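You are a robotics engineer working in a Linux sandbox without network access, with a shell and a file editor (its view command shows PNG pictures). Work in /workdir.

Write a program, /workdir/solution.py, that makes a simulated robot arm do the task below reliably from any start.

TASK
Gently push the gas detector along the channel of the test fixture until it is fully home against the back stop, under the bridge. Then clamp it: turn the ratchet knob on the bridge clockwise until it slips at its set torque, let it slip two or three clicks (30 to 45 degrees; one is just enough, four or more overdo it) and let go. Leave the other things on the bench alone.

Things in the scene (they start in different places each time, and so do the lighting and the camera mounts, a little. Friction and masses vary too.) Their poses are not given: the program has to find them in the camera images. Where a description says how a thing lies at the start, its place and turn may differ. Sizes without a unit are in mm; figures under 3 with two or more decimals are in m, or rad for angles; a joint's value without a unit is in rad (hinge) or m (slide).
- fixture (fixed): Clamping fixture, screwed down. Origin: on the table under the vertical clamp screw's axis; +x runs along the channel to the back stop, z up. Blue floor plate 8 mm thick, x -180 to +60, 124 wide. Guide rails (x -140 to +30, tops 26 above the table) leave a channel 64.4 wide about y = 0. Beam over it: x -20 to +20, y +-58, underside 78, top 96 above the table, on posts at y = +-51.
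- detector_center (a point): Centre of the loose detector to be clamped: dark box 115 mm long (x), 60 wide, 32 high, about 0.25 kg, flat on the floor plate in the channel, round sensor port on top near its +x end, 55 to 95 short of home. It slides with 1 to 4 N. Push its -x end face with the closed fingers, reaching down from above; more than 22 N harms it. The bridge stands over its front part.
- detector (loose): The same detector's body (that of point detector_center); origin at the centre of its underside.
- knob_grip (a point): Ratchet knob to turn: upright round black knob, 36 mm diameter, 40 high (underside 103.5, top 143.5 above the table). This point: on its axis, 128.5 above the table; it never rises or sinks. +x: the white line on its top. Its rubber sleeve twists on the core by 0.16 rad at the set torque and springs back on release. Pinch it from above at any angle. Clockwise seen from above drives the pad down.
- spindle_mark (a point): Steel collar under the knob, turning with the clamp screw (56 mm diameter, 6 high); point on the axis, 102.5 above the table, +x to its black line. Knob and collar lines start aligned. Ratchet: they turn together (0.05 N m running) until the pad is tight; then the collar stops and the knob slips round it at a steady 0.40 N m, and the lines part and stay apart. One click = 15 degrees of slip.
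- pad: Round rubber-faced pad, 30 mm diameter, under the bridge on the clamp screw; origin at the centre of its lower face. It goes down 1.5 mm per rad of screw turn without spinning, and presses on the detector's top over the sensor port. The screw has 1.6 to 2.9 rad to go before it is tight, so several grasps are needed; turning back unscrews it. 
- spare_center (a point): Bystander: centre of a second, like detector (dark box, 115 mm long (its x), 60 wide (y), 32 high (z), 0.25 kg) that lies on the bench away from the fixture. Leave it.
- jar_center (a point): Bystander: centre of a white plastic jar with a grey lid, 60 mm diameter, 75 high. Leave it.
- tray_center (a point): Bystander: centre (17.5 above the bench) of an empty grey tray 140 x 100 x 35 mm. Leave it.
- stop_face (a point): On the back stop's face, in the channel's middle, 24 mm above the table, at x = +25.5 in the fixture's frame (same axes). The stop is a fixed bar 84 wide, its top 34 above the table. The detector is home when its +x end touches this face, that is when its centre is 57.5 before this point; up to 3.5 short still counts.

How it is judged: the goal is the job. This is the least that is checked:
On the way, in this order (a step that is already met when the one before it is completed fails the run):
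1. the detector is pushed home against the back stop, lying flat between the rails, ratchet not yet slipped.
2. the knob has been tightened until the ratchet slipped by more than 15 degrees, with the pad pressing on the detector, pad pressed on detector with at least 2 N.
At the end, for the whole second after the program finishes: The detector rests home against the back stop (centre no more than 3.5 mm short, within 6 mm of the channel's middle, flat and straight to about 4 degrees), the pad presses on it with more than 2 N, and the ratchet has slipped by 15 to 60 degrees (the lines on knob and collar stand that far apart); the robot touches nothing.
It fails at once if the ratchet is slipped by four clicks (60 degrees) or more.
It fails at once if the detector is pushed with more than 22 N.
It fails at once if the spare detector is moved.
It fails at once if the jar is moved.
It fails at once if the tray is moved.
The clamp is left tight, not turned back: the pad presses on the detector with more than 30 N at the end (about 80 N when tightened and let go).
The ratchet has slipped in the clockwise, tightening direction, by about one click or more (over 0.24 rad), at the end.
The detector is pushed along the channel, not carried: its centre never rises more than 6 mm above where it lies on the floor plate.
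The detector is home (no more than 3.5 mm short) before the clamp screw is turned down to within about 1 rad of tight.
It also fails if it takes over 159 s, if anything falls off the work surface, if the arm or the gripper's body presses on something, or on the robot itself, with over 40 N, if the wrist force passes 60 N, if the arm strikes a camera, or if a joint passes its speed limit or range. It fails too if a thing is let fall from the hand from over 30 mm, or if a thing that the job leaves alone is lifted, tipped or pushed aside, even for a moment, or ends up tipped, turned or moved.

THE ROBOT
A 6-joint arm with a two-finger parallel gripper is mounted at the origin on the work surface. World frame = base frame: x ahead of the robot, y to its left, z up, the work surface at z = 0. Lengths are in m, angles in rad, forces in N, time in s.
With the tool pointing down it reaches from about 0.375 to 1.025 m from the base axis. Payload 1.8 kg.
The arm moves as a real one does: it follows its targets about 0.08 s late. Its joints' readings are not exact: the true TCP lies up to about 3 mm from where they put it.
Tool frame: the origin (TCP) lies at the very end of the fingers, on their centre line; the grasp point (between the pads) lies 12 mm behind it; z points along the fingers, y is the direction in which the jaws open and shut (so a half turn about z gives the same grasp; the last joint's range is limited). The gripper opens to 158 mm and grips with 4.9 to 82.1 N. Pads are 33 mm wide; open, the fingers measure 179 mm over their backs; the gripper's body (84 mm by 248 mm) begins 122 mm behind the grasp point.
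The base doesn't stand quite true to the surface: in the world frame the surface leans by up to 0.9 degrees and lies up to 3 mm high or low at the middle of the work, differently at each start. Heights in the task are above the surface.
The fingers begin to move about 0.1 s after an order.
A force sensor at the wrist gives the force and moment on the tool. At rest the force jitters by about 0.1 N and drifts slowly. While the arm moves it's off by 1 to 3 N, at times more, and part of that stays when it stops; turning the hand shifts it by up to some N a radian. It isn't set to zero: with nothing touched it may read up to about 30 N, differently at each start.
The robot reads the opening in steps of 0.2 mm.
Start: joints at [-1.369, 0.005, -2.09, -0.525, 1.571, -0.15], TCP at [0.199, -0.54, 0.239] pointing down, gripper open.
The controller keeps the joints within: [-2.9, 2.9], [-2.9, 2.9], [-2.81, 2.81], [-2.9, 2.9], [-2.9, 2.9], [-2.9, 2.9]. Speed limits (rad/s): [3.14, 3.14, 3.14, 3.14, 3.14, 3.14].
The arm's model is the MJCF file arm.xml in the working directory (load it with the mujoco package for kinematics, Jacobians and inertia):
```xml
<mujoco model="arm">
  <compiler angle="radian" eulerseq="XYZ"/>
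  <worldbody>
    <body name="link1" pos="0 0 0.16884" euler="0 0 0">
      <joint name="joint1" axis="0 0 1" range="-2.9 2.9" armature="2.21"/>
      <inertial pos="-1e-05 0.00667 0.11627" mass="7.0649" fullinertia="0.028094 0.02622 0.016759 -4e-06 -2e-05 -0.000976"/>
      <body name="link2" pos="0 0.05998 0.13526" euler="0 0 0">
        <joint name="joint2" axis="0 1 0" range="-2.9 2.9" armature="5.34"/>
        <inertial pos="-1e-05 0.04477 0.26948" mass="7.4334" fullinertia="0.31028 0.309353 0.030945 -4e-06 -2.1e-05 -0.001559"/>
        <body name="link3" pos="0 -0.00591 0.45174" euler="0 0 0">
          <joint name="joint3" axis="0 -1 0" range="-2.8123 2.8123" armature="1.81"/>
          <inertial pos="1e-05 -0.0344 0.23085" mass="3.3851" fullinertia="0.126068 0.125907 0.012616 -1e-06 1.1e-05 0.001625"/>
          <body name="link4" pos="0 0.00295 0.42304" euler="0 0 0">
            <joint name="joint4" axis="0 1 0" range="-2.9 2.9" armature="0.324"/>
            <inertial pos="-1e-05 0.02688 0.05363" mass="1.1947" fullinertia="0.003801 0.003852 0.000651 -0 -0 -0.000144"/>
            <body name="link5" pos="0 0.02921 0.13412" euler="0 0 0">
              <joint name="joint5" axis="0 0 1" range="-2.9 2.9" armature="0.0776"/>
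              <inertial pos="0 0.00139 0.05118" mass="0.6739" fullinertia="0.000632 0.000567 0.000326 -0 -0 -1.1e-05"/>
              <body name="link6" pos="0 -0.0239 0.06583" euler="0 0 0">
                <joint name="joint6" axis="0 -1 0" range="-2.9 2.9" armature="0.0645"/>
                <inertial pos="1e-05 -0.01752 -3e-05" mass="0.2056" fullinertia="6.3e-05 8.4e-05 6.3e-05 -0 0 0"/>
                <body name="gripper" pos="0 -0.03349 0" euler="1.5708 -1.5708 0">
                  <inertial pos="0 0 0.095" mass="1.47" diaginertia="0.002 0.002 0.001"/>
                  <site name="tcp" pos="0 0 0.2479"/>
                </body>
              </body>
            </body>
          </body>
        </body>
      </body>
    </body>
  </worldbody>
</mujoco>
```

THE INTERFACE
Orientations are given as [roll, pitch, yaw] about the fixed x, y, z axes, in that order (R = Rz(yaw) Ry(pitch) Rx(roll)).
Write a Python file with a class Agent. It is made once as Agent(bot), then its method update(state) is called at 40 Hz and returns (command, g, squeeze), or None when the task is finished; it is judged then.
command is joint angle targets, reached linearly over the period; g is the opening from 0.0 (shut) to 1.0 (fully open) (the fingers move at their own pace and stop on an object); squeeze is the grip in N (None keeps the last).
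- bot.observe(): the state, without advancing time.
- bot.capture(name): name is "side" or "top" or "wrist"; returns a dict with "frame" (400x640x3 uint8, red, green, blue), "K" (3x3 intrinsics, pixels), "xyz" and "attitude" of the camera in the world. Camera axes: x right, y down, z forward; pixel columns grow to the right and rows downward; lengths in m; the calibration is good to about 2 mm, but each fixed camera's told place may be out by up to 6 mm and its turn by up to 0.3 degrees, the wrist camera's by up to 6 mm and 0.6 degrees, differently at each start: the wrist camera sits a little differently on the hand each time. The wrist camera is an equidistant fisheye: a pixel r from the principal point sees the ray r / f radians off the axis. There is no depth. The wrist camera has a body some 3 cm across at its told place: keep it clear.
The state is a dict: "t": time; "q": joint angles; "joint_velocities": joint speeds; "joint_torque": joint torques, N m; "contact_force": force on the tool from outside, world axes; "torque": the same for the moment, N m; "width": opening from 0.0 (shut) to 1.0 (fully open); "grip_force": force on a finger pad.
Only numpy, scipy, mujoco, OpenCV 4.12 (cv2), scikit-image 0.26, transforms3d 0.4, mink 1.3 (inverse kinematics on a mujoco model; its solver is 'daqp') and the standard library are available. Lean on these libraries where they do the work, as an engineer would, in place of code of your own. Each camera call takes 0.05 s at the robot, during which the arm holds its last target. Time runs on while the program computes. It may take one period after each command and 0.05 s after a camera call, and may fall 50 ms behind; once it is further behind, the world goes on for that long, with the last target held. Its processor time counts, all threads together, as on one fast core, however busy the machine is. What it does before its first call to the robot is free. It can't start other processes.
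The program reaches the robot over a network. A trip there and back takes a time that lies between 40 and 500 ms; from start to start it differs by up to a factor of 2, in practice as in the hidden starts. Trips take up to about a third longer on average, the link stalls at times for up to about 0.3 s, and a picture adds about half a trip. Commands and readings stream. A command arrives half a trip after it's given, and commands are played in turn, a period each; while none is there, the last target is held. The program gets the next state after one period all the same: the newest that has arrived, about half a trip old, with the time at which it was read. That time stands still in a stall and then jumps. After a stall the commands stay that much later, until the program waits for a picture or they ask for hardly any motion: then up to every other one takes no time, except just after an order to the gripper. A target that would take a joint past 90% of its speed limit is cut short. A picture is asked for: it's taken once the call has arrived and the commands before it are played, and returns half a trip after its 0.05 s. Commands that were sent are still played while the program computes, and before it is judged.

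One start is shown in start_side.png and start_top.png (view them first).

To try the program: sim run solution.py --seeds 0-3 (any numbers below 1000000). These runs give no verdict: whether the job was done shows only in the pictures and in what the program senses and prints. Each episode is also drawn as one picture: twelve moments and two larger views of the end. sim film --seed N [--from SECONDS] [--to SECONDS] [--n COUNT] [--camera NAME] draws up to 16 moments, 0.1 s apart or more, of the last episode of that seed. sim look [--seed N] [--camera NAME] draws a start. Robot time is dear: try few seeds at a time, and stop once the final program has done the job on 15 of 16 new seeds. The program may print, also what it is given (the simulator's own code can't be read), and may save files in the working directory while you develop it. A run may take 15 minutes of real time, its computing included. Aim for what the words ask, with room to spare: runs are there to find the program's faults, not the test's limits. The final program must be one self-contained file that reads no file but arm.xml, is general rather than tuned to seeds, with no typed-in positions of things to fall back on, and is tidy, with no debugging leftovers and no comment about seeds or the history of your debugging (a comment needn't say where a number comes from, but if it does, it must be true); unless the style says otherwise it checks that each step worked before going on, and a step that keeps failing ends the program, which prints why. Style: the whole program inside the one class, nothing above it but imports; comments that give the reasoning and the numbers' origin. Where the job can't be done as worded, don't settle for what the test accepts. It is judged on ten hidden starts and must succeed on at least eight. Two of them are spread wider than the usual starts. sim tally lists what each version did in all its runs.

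View /workdir/start_side.png

View /workdir/start_top.png

```bash
cd /workdir; ls -la; sim --help; sim run --help; sim look --help; sim film --help; nproc; python -V
```

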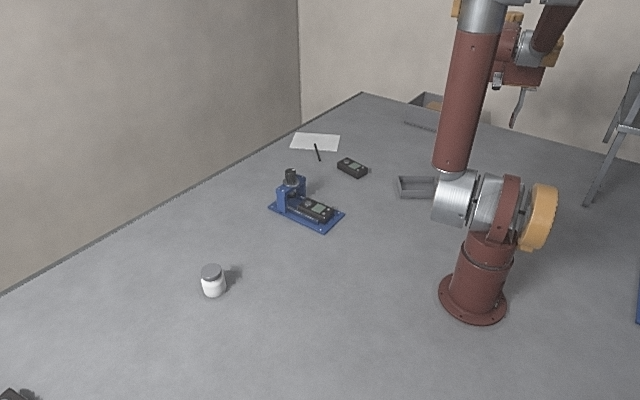

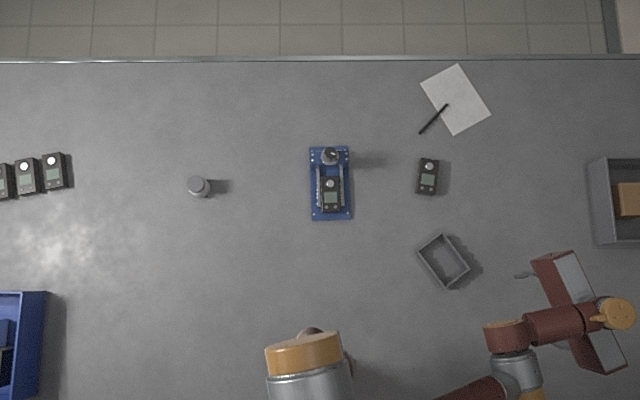

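```text
total 664
drwxr-xr-x  3 agent agent   4096 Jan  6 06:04 .
drwxr-xr-x 23 root  root    4096 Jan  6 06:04 ..
-rw-r--r--  1 agent agent   2087 Jan  1  1970 arm.xml
drwxr-xr-x  2 agent agent   4096 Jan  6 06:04 pics
-rw-r--r--  1 agent agent 329229 Jan  1  1970 start_side.png
-rw-r--r--  1 agent agent 329362 Jan  1  1970 start_top.png
usage: sim [-h] {run,look,film,tally} ...

positional arguments:
  {run,look,film,tally}

options:
  -h, --help            show this help message and exit
usage: sim run [-h] [--seeds SEEDS] [--film] program

positional arguments:
  program

options:
  -h, --help     show this help message and exit
  --seeds SEEDS
  --film
usage: sim look [-h] [--seed SEED] [--camera CAMERA]

options:
  -h, --help       show this help message and exit
  --seed SEED
  --camera CAMERA
usage: sim film [-h] [--seed SEED] [--from START] [--to STOP] [--n N]
                [--camera CAMERA]

options:
  -h, --help       show this help message and exit
  --seed SEED
  --from START
  --to STOP
  --n N
  --camera CAMERA
4
Python 3.13.15
```

```bash
cd /workdir; sim look --seed 1 --camera wrist; for s in 1 2 3 4 5 6; do sim look --seed $s --camera top; done; ls -la pics; sim tally
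```

```text
picture: /workdir/pics/look_1.png
picture: /workdir/pics/look_2.png
picture: /workdir/pics/look_3.png
picture: /workdir/pics/look_4.png
picture: /workdir/pics/look_5.png
picture: /workdir/pics/look_6.png
picture: /workdir/pics/look_7.png
total 2264
drwxr-xr-x 2 agent agent   4096 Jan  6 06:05 .
drwxr-xr-x 3 agent agent   4096 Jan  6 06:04 ..
-rw-r--r-- 1 agent agent 316222 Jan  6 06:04 look_1.png
-rw-r--r-- 1 agent agent 326912 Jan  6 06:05 look_2.png
-rw-r--r-- 1 agent agent 333517 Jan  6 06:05 look_3.png
-rw-r--r-- 1 agent agent 328409 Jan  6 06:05 look_4.png
-rw-r--r-- 1 agent agent 329665 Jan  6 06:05 look_5.png
-rw-r--r-- 1 agent agent 329937 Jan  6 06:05 look_6.png
-rw-r--r-- 1 agent agent 329025 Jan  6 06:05 look_7.png
no runs yet
```

```bash
cd /workdir; python -c "
import cv2,numpy as np
im=[cv2.imread(f'pics/look_{i}.png') for i in range(2,8)]
cv2.imwrite('m.png',np.vstack([np.hstack(im[i:i+2]) for i in (0,2,4)]))"
```

View /workdir/m.png

View /workdir/pics/look_1.png

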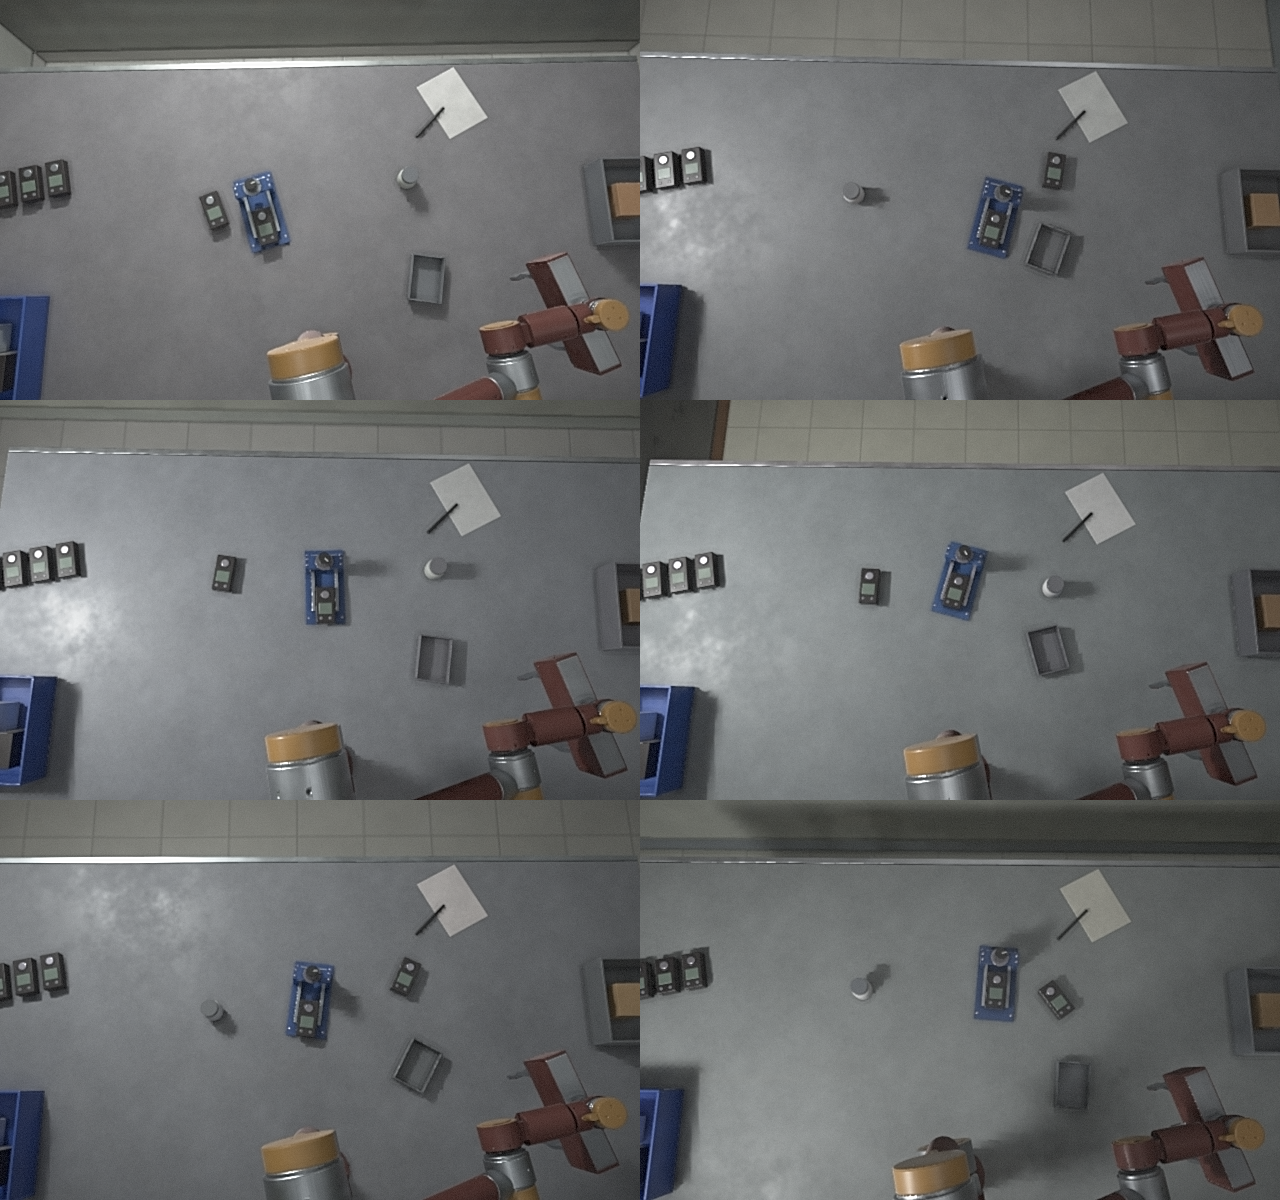

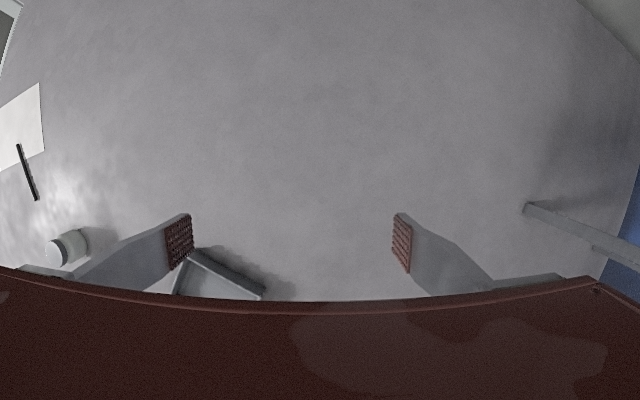

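```bash
cd /workdir; mkdir -p d; cat > probe0.py <<'E'
import numpy as np, mujoco, pickle, transforms3d as t3
class Agent:
    def __init__(s,bot):
        s.bot=bot; s.n=0
        s.m=mujoco.MjModel.from_xml_path('arm.xml'); s.d=mujoco.MjData(s.m)
    def update(s,st):
        np.set_printoptions(precision=4,suppress=True)
        if s.n==0:
            print(st); s.q=np.array(st['q'])
            s.d.qpos[:]=st['q']; mujoco.mj_kinematics(s.m,s.d)
            p=s.d.site_xpos[0]; R=s.d.site_xmat[0].reshape(3,3); print(p,R)
            out={}
            for c in ('top','side','wrist'):
                im=s.bot.capture(c); out[c]=im
                print(c,im['K'],im['xyz'],im['attitude'],s.bot.observe()['t'])
            print(R.T@(np.array(im['xyz'])-p), R.T@t3.euler.euler2mat(*im['attitude']))
            pickle.dump(out,open('d/p0.pkl','wb'))
        s.n+=1
        print(st['t'],np.array(st['contact_force']),np.array(st['torque']))
        if s.n>8: return None
        return s.q,1.0,None
E
sim run probe0.py --seeds 1
```

```text
seed 1: ran (3.86 s)
  peaks (forces smoothed over 0.04 s; joint_speed as a share of its limit): {'wrist_N': 1.02, 'joint_speed': 0.01}
  printed:
    {'t': 0.0, 'q': array([-1.3685,  0.0105, -2.0906, -0.5184,  1.5707, -0.1505]), 'joint_velocities': array([-0.0036,  0.0004,  0.0018,  0.0006, -0.0048,  0.0013]), 'joint_torque': array([  0.3628, -24.7885,  30.8143,  -5.5259,   0.0876,   0.0601]), 'contact_force': array([ 0.5656, -4.0292, -1.7728]), 'torque': array([0.0204, 0.007 , 0.01  ]), 'grip_force': 0.0, 'width': 1.000418039016975}
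    [ 0.1982 -0.5372  0.2342] [[ 0.3455 -0.9384 -0.0024]
     [-0.9384 -0.3455  0.0116]
     [-0.0117 -0.0017 -0.9999]]
    top [[463.8113   0.     321.2068]
     [  0.     463.8113 200.1834]
     [  0.       0.       1.    ]] [0.2559 0.0037 1.4645] [-2.9579  0.0043 -1.5907] 0.4917
    side [[383.5368   0.     319.3025]
     [  0.     383.5368 192.8766]
     [  0.       0.       1.    ]] [-0.0463  0.7684  0.8041] [-2.2115  0.007  -2.5186] 1.2083
    wrist [[309.7069   0.     318.8591]
     [  0.     309.7069 202.4506]
     [  0.       0.       1.    ]] [ 0.2043 -0.6071  0.4604] [ 2.9377  0.002  -2.7894] 1.9167
    [ 0.0651  0.0181 -0.227 ] [[-0.0005 -0.9816 -0.191 ]
     [ 1.     -0.0005 -0.0004]
     [ 0.0003 -0.191   0.9816]]
    0.0 [ 0.5656 -4.0292 -1.7728] [0.0204 0.007  0.01  ]
    1.9417 [ 0.5643 -3.9391 -1.7782] [-0.0142  0.0006 -0.0035]
    1.9667 [ 0.3014 -3.8332 -1.7881] [ 0.0106  0.0076 -0.004 ]
    1.9917 [ 0.3863 -3.7442 -1.8909] [0.0065 0.0218 0.0038]
    2.0167 [ 0.427  -3.7413 -1.6646] [0.0071 0.0113 0.0126]
    2.0417 [ 0.3902 -3.7351 -1.7843] [0.0308 0.014  0.0158]
    2.0667 [ 0.1389 -3.7418 -1.7848] [0.009  0.0024 0.0135]
    2.0917 [ 0.3637 -3.8354 -1.8715] [0.0143 0.0181 0.0008]
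    2.1167 [ 0.3785 -3.8806 -1.8356] [-0.0009  0.0214 -0.0145]
seed 1 drawn, picture: /workdir/pics/film_1_1.png
1 run
```

```bash
cd /workdir; cat > probe1.py <<'E'
import numpy as np, mujoco, mink, cv2, pickle, transforms3d as t3, time
class Agent:
    def __init__(s,bot):
        s.bot=bot
        s.m=mujoco.MjModel.from_xml_path('arm.xml'); s.cfg=mink.Configuration(s.m)
        s.task=mink.FrameTask('tcp','site',1.0,1.0)
        s.gen=s.run(); s.log=[]; s.shots=[]; s.g=1.0; s.q=None
    def fk(s,q):
        s.cfg.update(np.array(q)); T=s.cfg.get_transform_frame_to_world('tcp','site').as_matrix(); return T[:3,3],T[:3,:3]
    def ik(s,p,yaw):
        s.cfg.update(s.q)
        s.task.set_target(mink.SE3.from_rotation_and_translation(mink.SO3.from_rpy_radians(np.pi,0,yaw),np.array(p)))
        for _ in range(3):
            s.cfg.integrate_inplace(mink.solve_ik(s.cfg,[s.task],1.0,'daqp',1e-9,limits=[]),1.0)
        return s.cfg.q
    def move(s,p,yaw,v=0.25):
        p=np.array(p);p0,y0=s.p,s.yaw
        n=int(40*max(0.4,1.6*np.linalg.norm(p-p0)/v,1.6*abs(yaw-y0)/1.8))
        for i in range(1,n+1):
            u=0.5-0.5*np.cos(np.pi*i/n); s.p=p0+u*(p-p0); s.yaw=y0+u*(yaw-y0); s.q=s.ik(s.p,s.yaw); yield
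    def wait(s,t):
        for _ in range(int(t*40)): yield
    def shot(s,c):
        im=s.bot.capture(c); im['st']=s.bot.observe(); im['q']=s.q.copy(); im['name']=c; s.shots.append(im); return im
    def run(s):
        s.q=np.array(s.st['q']); s.p,R=s.fk(s.q); s.yaw=np.arctan2(R[1,0],R[0,0])
        im=s.shot('top')
        hsv=cv2.cvtColor(im['frame'],cv2.COLOR_RGB2HSV)
        m=cv2.inRange(hsv,(100,90,40),(125,255,255)); m=cv2.morphologyEx(m,cv2.MORPH_CLOSE,np.ones((7,7)))
        best=[]
        for c in cv2.findContours(m,0,1)[0]:
            px=c[:,0].astype(float); r=np.c_[px,np.ones(len(px))]@np.linalg.inv(im['K']).T@t3.euler.euler2mat(*im['attitude']).T
            P=im['xyz']+r*((0.008-im['xyz'][2])/r[:,2:]); (cx,cy),(w,h),a=cv2.minAreaRect((P[:,:2]*1000).astype('f'))
            if w<h: w,h,a=h,w,a+90
            best.append((abs(w-240)+abs(h-124),cx,cy,a,w,h))
        e,cx,cy,a,w,h=min(best); print(min(best)); a=np.radians(a); a=(a+np.pi/2)%np.pi-np.pi/2
        ex=np.array([np.cos(a),np.sin(a),0]); o=np.array([cx,cy,0])/1000+0.06*ex; Z=np.array([0,0,1.])
        print(o,a)
        for (x,z,dy) in [(-0.13,0.2,0),(-0.21,0.08,0),(-0.21,0.2,0),(0,0.18,0),(0,0.18,-1.57),(0,0.18,1.57)]:
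            yield from s.move(o+x*ex+z*Z,a+dy); yield from s.wait(0.5); s.shot('wrist'); yield from s.wait(0.2)
        s.g=0; yield from s.move(o-0.1*ex+0.18*Z,a); yield from s.wait(1.5); s.shot('wrist');s.shot('side')
        pickle.dump((s.shots,s.log,o,a),open('d/p1_%d.pkl'%cx,'wb'))
    def update(s,st):
        s.st=st
        try: next(s.gen)
        except StopIteration: return None
        s.log.append((st,s.q.copy()))
        return s.q,s.g,None
E
sim run probe1.py --seeds 1-2; ls d
```

```text
seed 1: ran (26.76 s)
  peaks (forces smoothed over 0.04 s; joint_speed as a share of its limit): {'wrist_N': 3.06, 'joint_speed': 0.57}
  printed:
    (5.2969818115234375, 491.741943359375, 197.42132568359375, 15.595053672790527, 236.6138916015625, 122.08912658691406)
    [0.54953309 0.21355153 0.        ] 0.272185033615429
seed 2: ran (25.93 s, 0.11 s of it while the program computed)
  peaks (forces smoothed over 0.04 s; joint_speed as a share of its limit): {'wrist_N': 3.13, 'joint_speed': 0.57}
  printed:
    (4.7901611328125, 482.5963134765625, -119.37223815917969, 167.10591888427734, 237.20982360839844, 122.00001525878906)
    [ 0.54108337 -0.1327612   0.        ] -0.22504416948858363
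seed 1 drawn, picture: /workdir/pics/film_3_1.png
seed 2 drawn, picture: /workdir/pics/film_3_2.png
2 run
p0.pkl
p1_482.pkl
p1_491.pkl
```

```bash
cd /workdir; python -c "
import cv2,numpy as np,pickle
np.set_printoptions(precision=4,suppress=True,linewidth=150)
for k in (491,482):
  sh,log,o,a=pickle.load(open(f'd/p1_{k}.pkl','rb'))
  im=[s['frame'][...,::-1] for s in sh[1:]]
  cv2.imwrite(f'm{k}.png',np.vstack([np.hstack(im[i:i+2]) for i in (0,2,4,6)]))
  for s in sh: print(s['st']['t'],s['q'],s['st']['q']-s['q'],s['st']['contact_force'],s['st']['torque'])
"
```

View /workdir/m491.png

View /workdir/m482.png

```text
0.4917 [-1.3685  0.0105 -2.0906 -0.5184  1.5707 -0.1505] [-0.0001  0.      0.0002  0.     -0.0001  0.    ] [ 0.4084 -4.0881 -2.01  ] [ 0.0124  0.0161 -0.0006]
6.5083 [ 0.21   -0.214  -2.3887 -0.604   1.5708 -0.0622] [ 0.      0.0001 -0.0001  0.0001  0.     -0.    ] [ 0.5765 -3.6091 -1.6869] [ 0.0148  0.0371 -0.058 ]
8.825 [ 0.1966 -0.0782 -2.7096 -1.0606  1.5708 -0.0756] [-0.0003 -0.      0.0002 -0.0005  0.      0.0001] [ 0.4221 -3.4762 -1.6797] [ 0.0188  0.0308 -0.0563]
10.9917 [ 0.1966 -0.4565 -2.5313 -0.504   1.5708 -0.0756] [-0.0004  0.0007 -0.0003 -0.0001 -0.      0.    ] [ 1.0272 -3.5317 -2.0439] [ 0.004   0.0237 -0.052 ]
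13.75 [ 0.2239  0.1227 -2.1316 -0.6835  1.5708 -0.0483] [ 0.0003  0.0008  0.0003  0.0001  0.     -0.0001] [ 0.616  -3.4962 -1.6053] [ 0.0097  0.0513 -0.0622]
16.5417 [ 0.2239  0.1227 -2.1316 -0.6835  1.5708  1.5217] [ 0.0003 -0.0001  0.0003  0.     -0.0001  0.    ] [ 0.0261 -4.0126 -1.7778] [0.0364 0.0191 0.0093]
20.7333 [ 0.2239  0.1227 -2.1317 -0.6835  1.5708 -1.6183] [ 0.0003 -0.0001  0.0003  0.      0.0001  0.    ] [ 0.115  -3.574  -1.7881] [ 0.0041  0.0155 -0.0041]
24.525 [ 0.2139 -0.0986 -2.3566 -0.6872  1.5708 -0.0583] [-0.0002  0.      0.0001 -0.0002  0.     -0.    ] [ 0.8582 -3.3073 -2.0953] [ 0.0075  0.0477 -0.0466]
25.2417 [ 0.2139 -0.0986 -2.3566 -0.6872  1.5708 -0.0583] [-0.0002  0.      0.0001 -0.0002  0.     -0.    ] [ 0.8426 -3.4126 -1.8702] [ 0.0199  0.0359 -0.0549]
0.55 [-1.3683  0.0105 -2.0906 -0.5184  1.5709 -0.1505] [-0.0001  0.      0.0002  0.     -0.0001  0.    ] [-0.3482 -1.6398 -5.8486] [ 0.0464 -0.0652  0.0067]
4.95 [-0.4486 -0.3085 -2.4519 -0.5727  1.5708 -0.2236] [ 0.0001  0.     -0.     -0.      0.0001 -0.    ] [-0.2485 -1.2525 -5.7387] [ 0.1191 -0.0094  0.0083]
7.35 [-0.501  -0.1787 -2.7827 -1.0331  1.5708 -0.276 ] [-0.0002  0.0006  0.0001 -0.0004  0.0001  0.0001] [-0.4844 -1.3066 -5.8635] [ 0.1288 -0.0099  0.0021]
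9.6 [-0.501  -0.5818 -2.5823 -0.4297  1.5708 -0.276 ] [-0.0003 -0.0016 -0.0002 -0.0002  0.0001  0.    ] [-0.4605 -1.7646 -5.9569] [ 0.1038 -0.0322 -0.0009]
12.45 [-0.396   0.0547 -2.2079 -0.6918  1.5708 -0.171 ] [ 0.0003  0.0004  0.0005 -0.0002 -0.0002 -0.    ] [-0.1271 -1.5779 -6.1267] [ 0.1262 -0.0111  0.0105]
15.325 [-0.396   0.0547 -2.2079 -0.6918  1.5708  1.399 ] [ 0.0003 -0.      0.0005 -0.0004 -0.0002  0.    ] [-0.2433 -1.3027 -5.8307] [ 0.0148 -0.0591  0.0209]
19.6 [-0.396   0.0547 -2.2079 -0.6918  1.5708 -1.741 ] [ 0.0003 -0.     -0.0003 -0.0004 -0.0001  0.    ] [-0.5342 -1.041  -5.9708] [ 0.082   0.1147 -0.036 ]
23.475 [-0.4338 -0.1834 -2.425  -0.6708  1.5708 -0.2087] [-0.0002  0.      0.0001 -0.0002 -0.0002 -0.    ] [-0.4835 -1.7359 -5.8525] [ 0.1225 -0.0241  0.0075]
24.275 [-0.4338 -0.1834 -2.425  -0.6708  1.5708 -0.2087] [-0.0002  0.      0.0001 -0.0002 -0.0002  0.    ] [-0.3003 -1.6576 -5.791 ] [ 0.1177 -0.013   0.0096]
```

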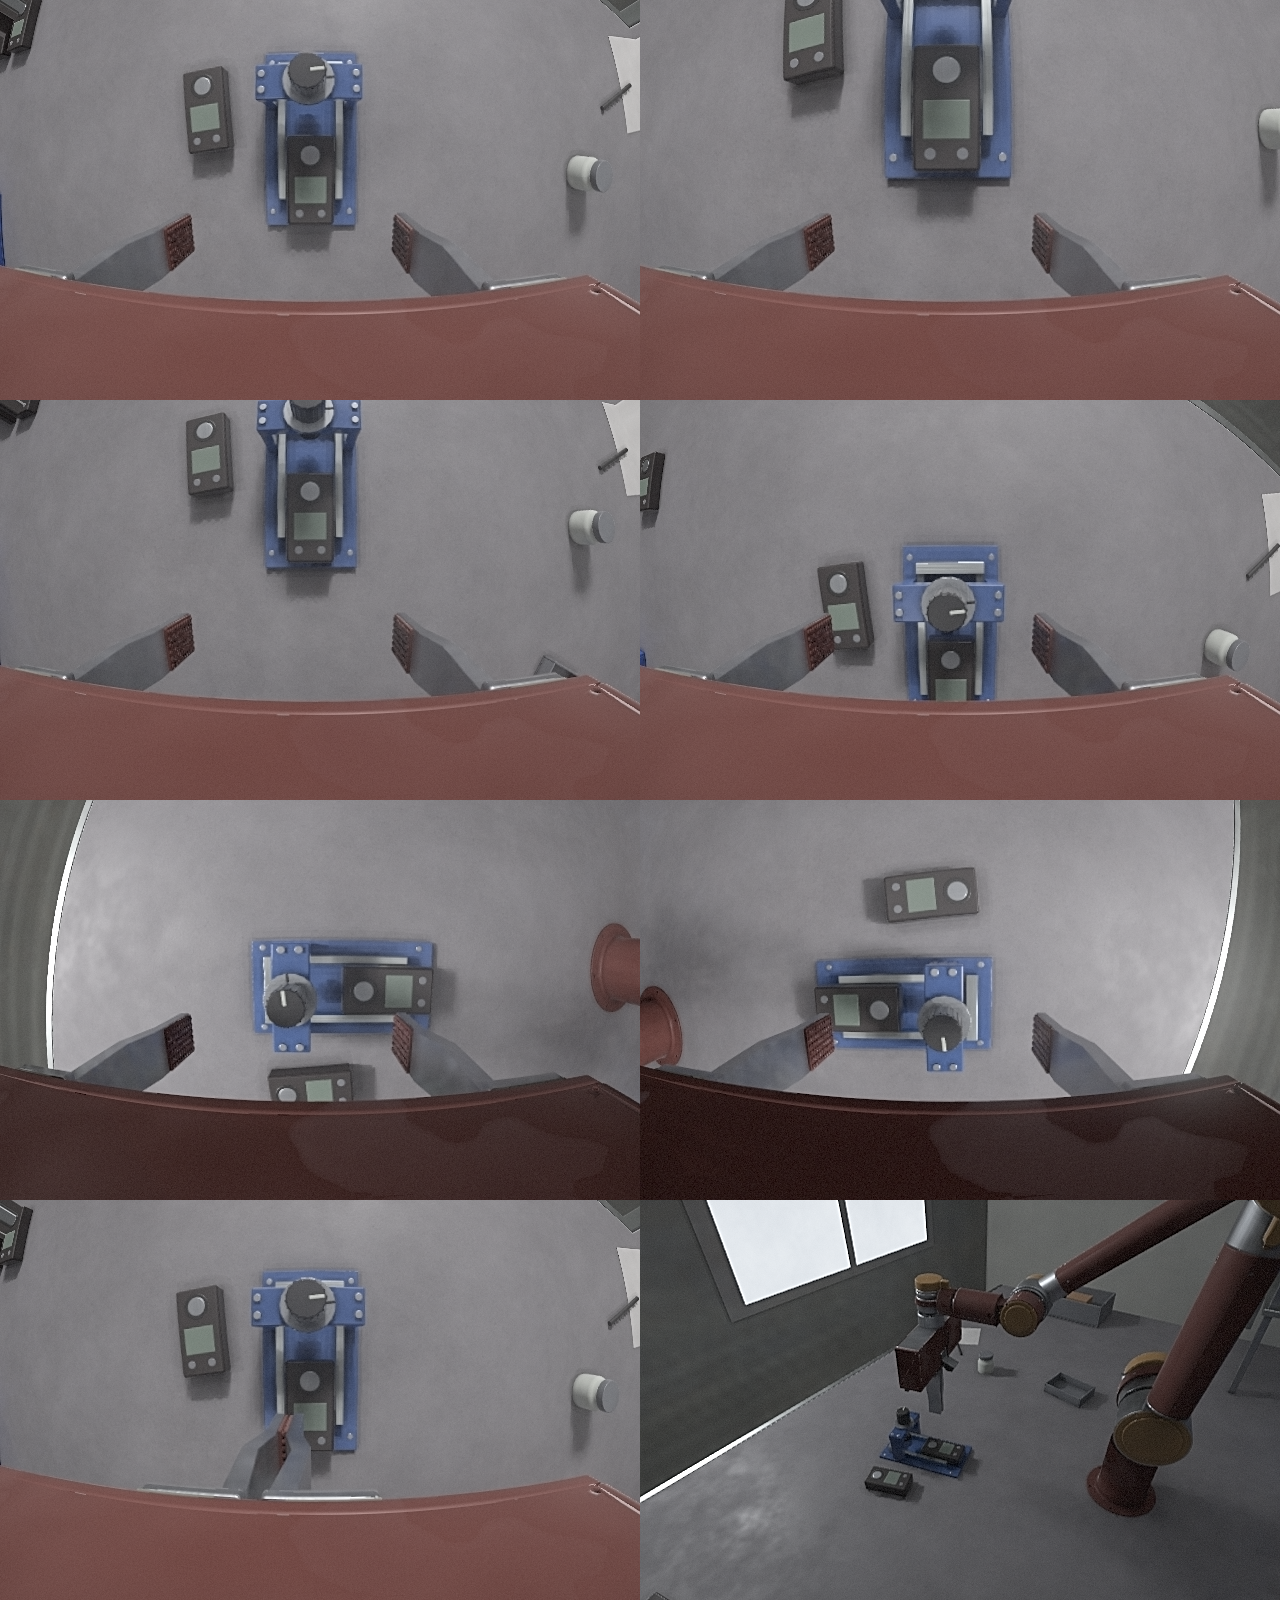

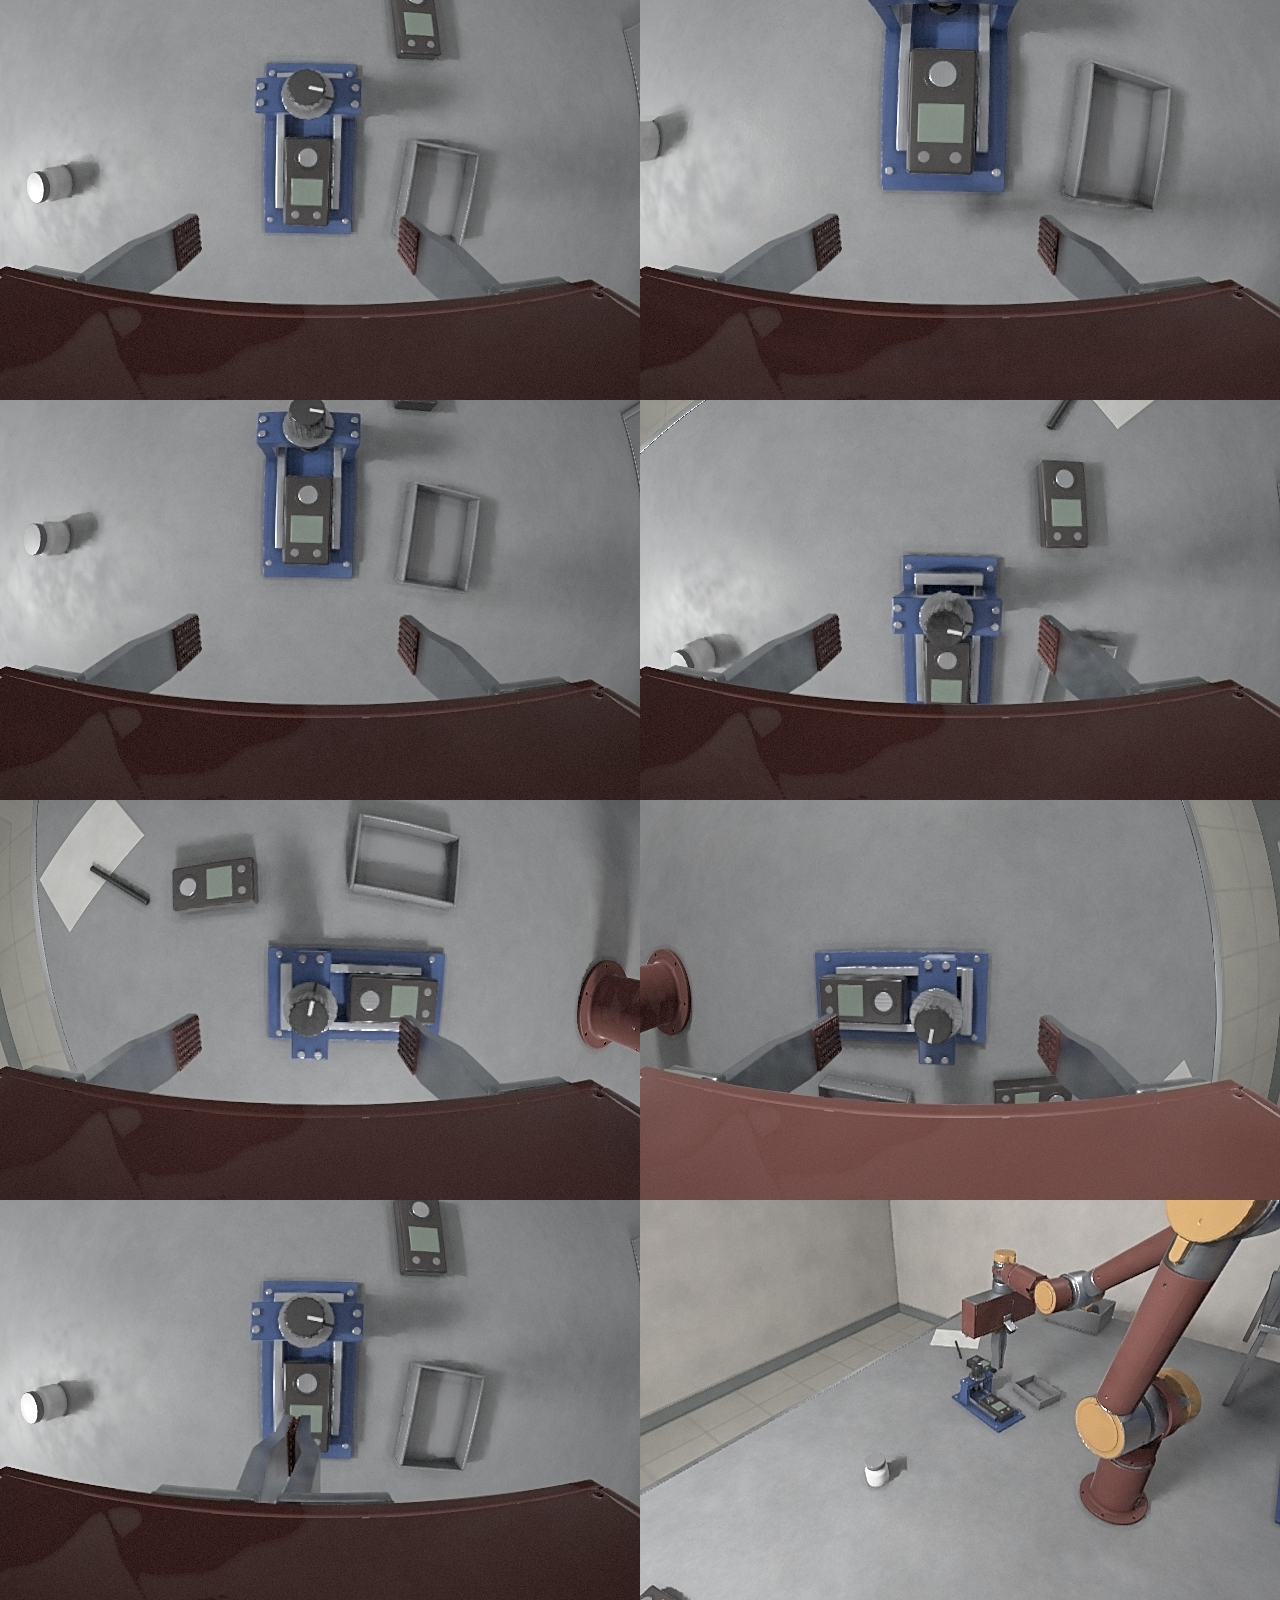

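```bash
cd /workdir; python -c "
import cv2,numpy as np,pickle
rows=[]
for k in (491,482):
  sh,log,o,a=pickle.load(open(f'd/p1_{k}.pkl','rb'))
  r=[]
  for i,(x,y) in ((1,(240,40)),(7,(240,60)),(4,(240,130))):
    r.append(cv2.resize(sh[i]['frame'][y:y+200,x:x+140,::-1],None,fx=4,fy=4,interpolation=cv2.INTER_CUBIC))
  rows.append(np.hstack(r))
cv2.imwrite('m.png',np.vstack(rows))
"
```

View /workdir/m.png

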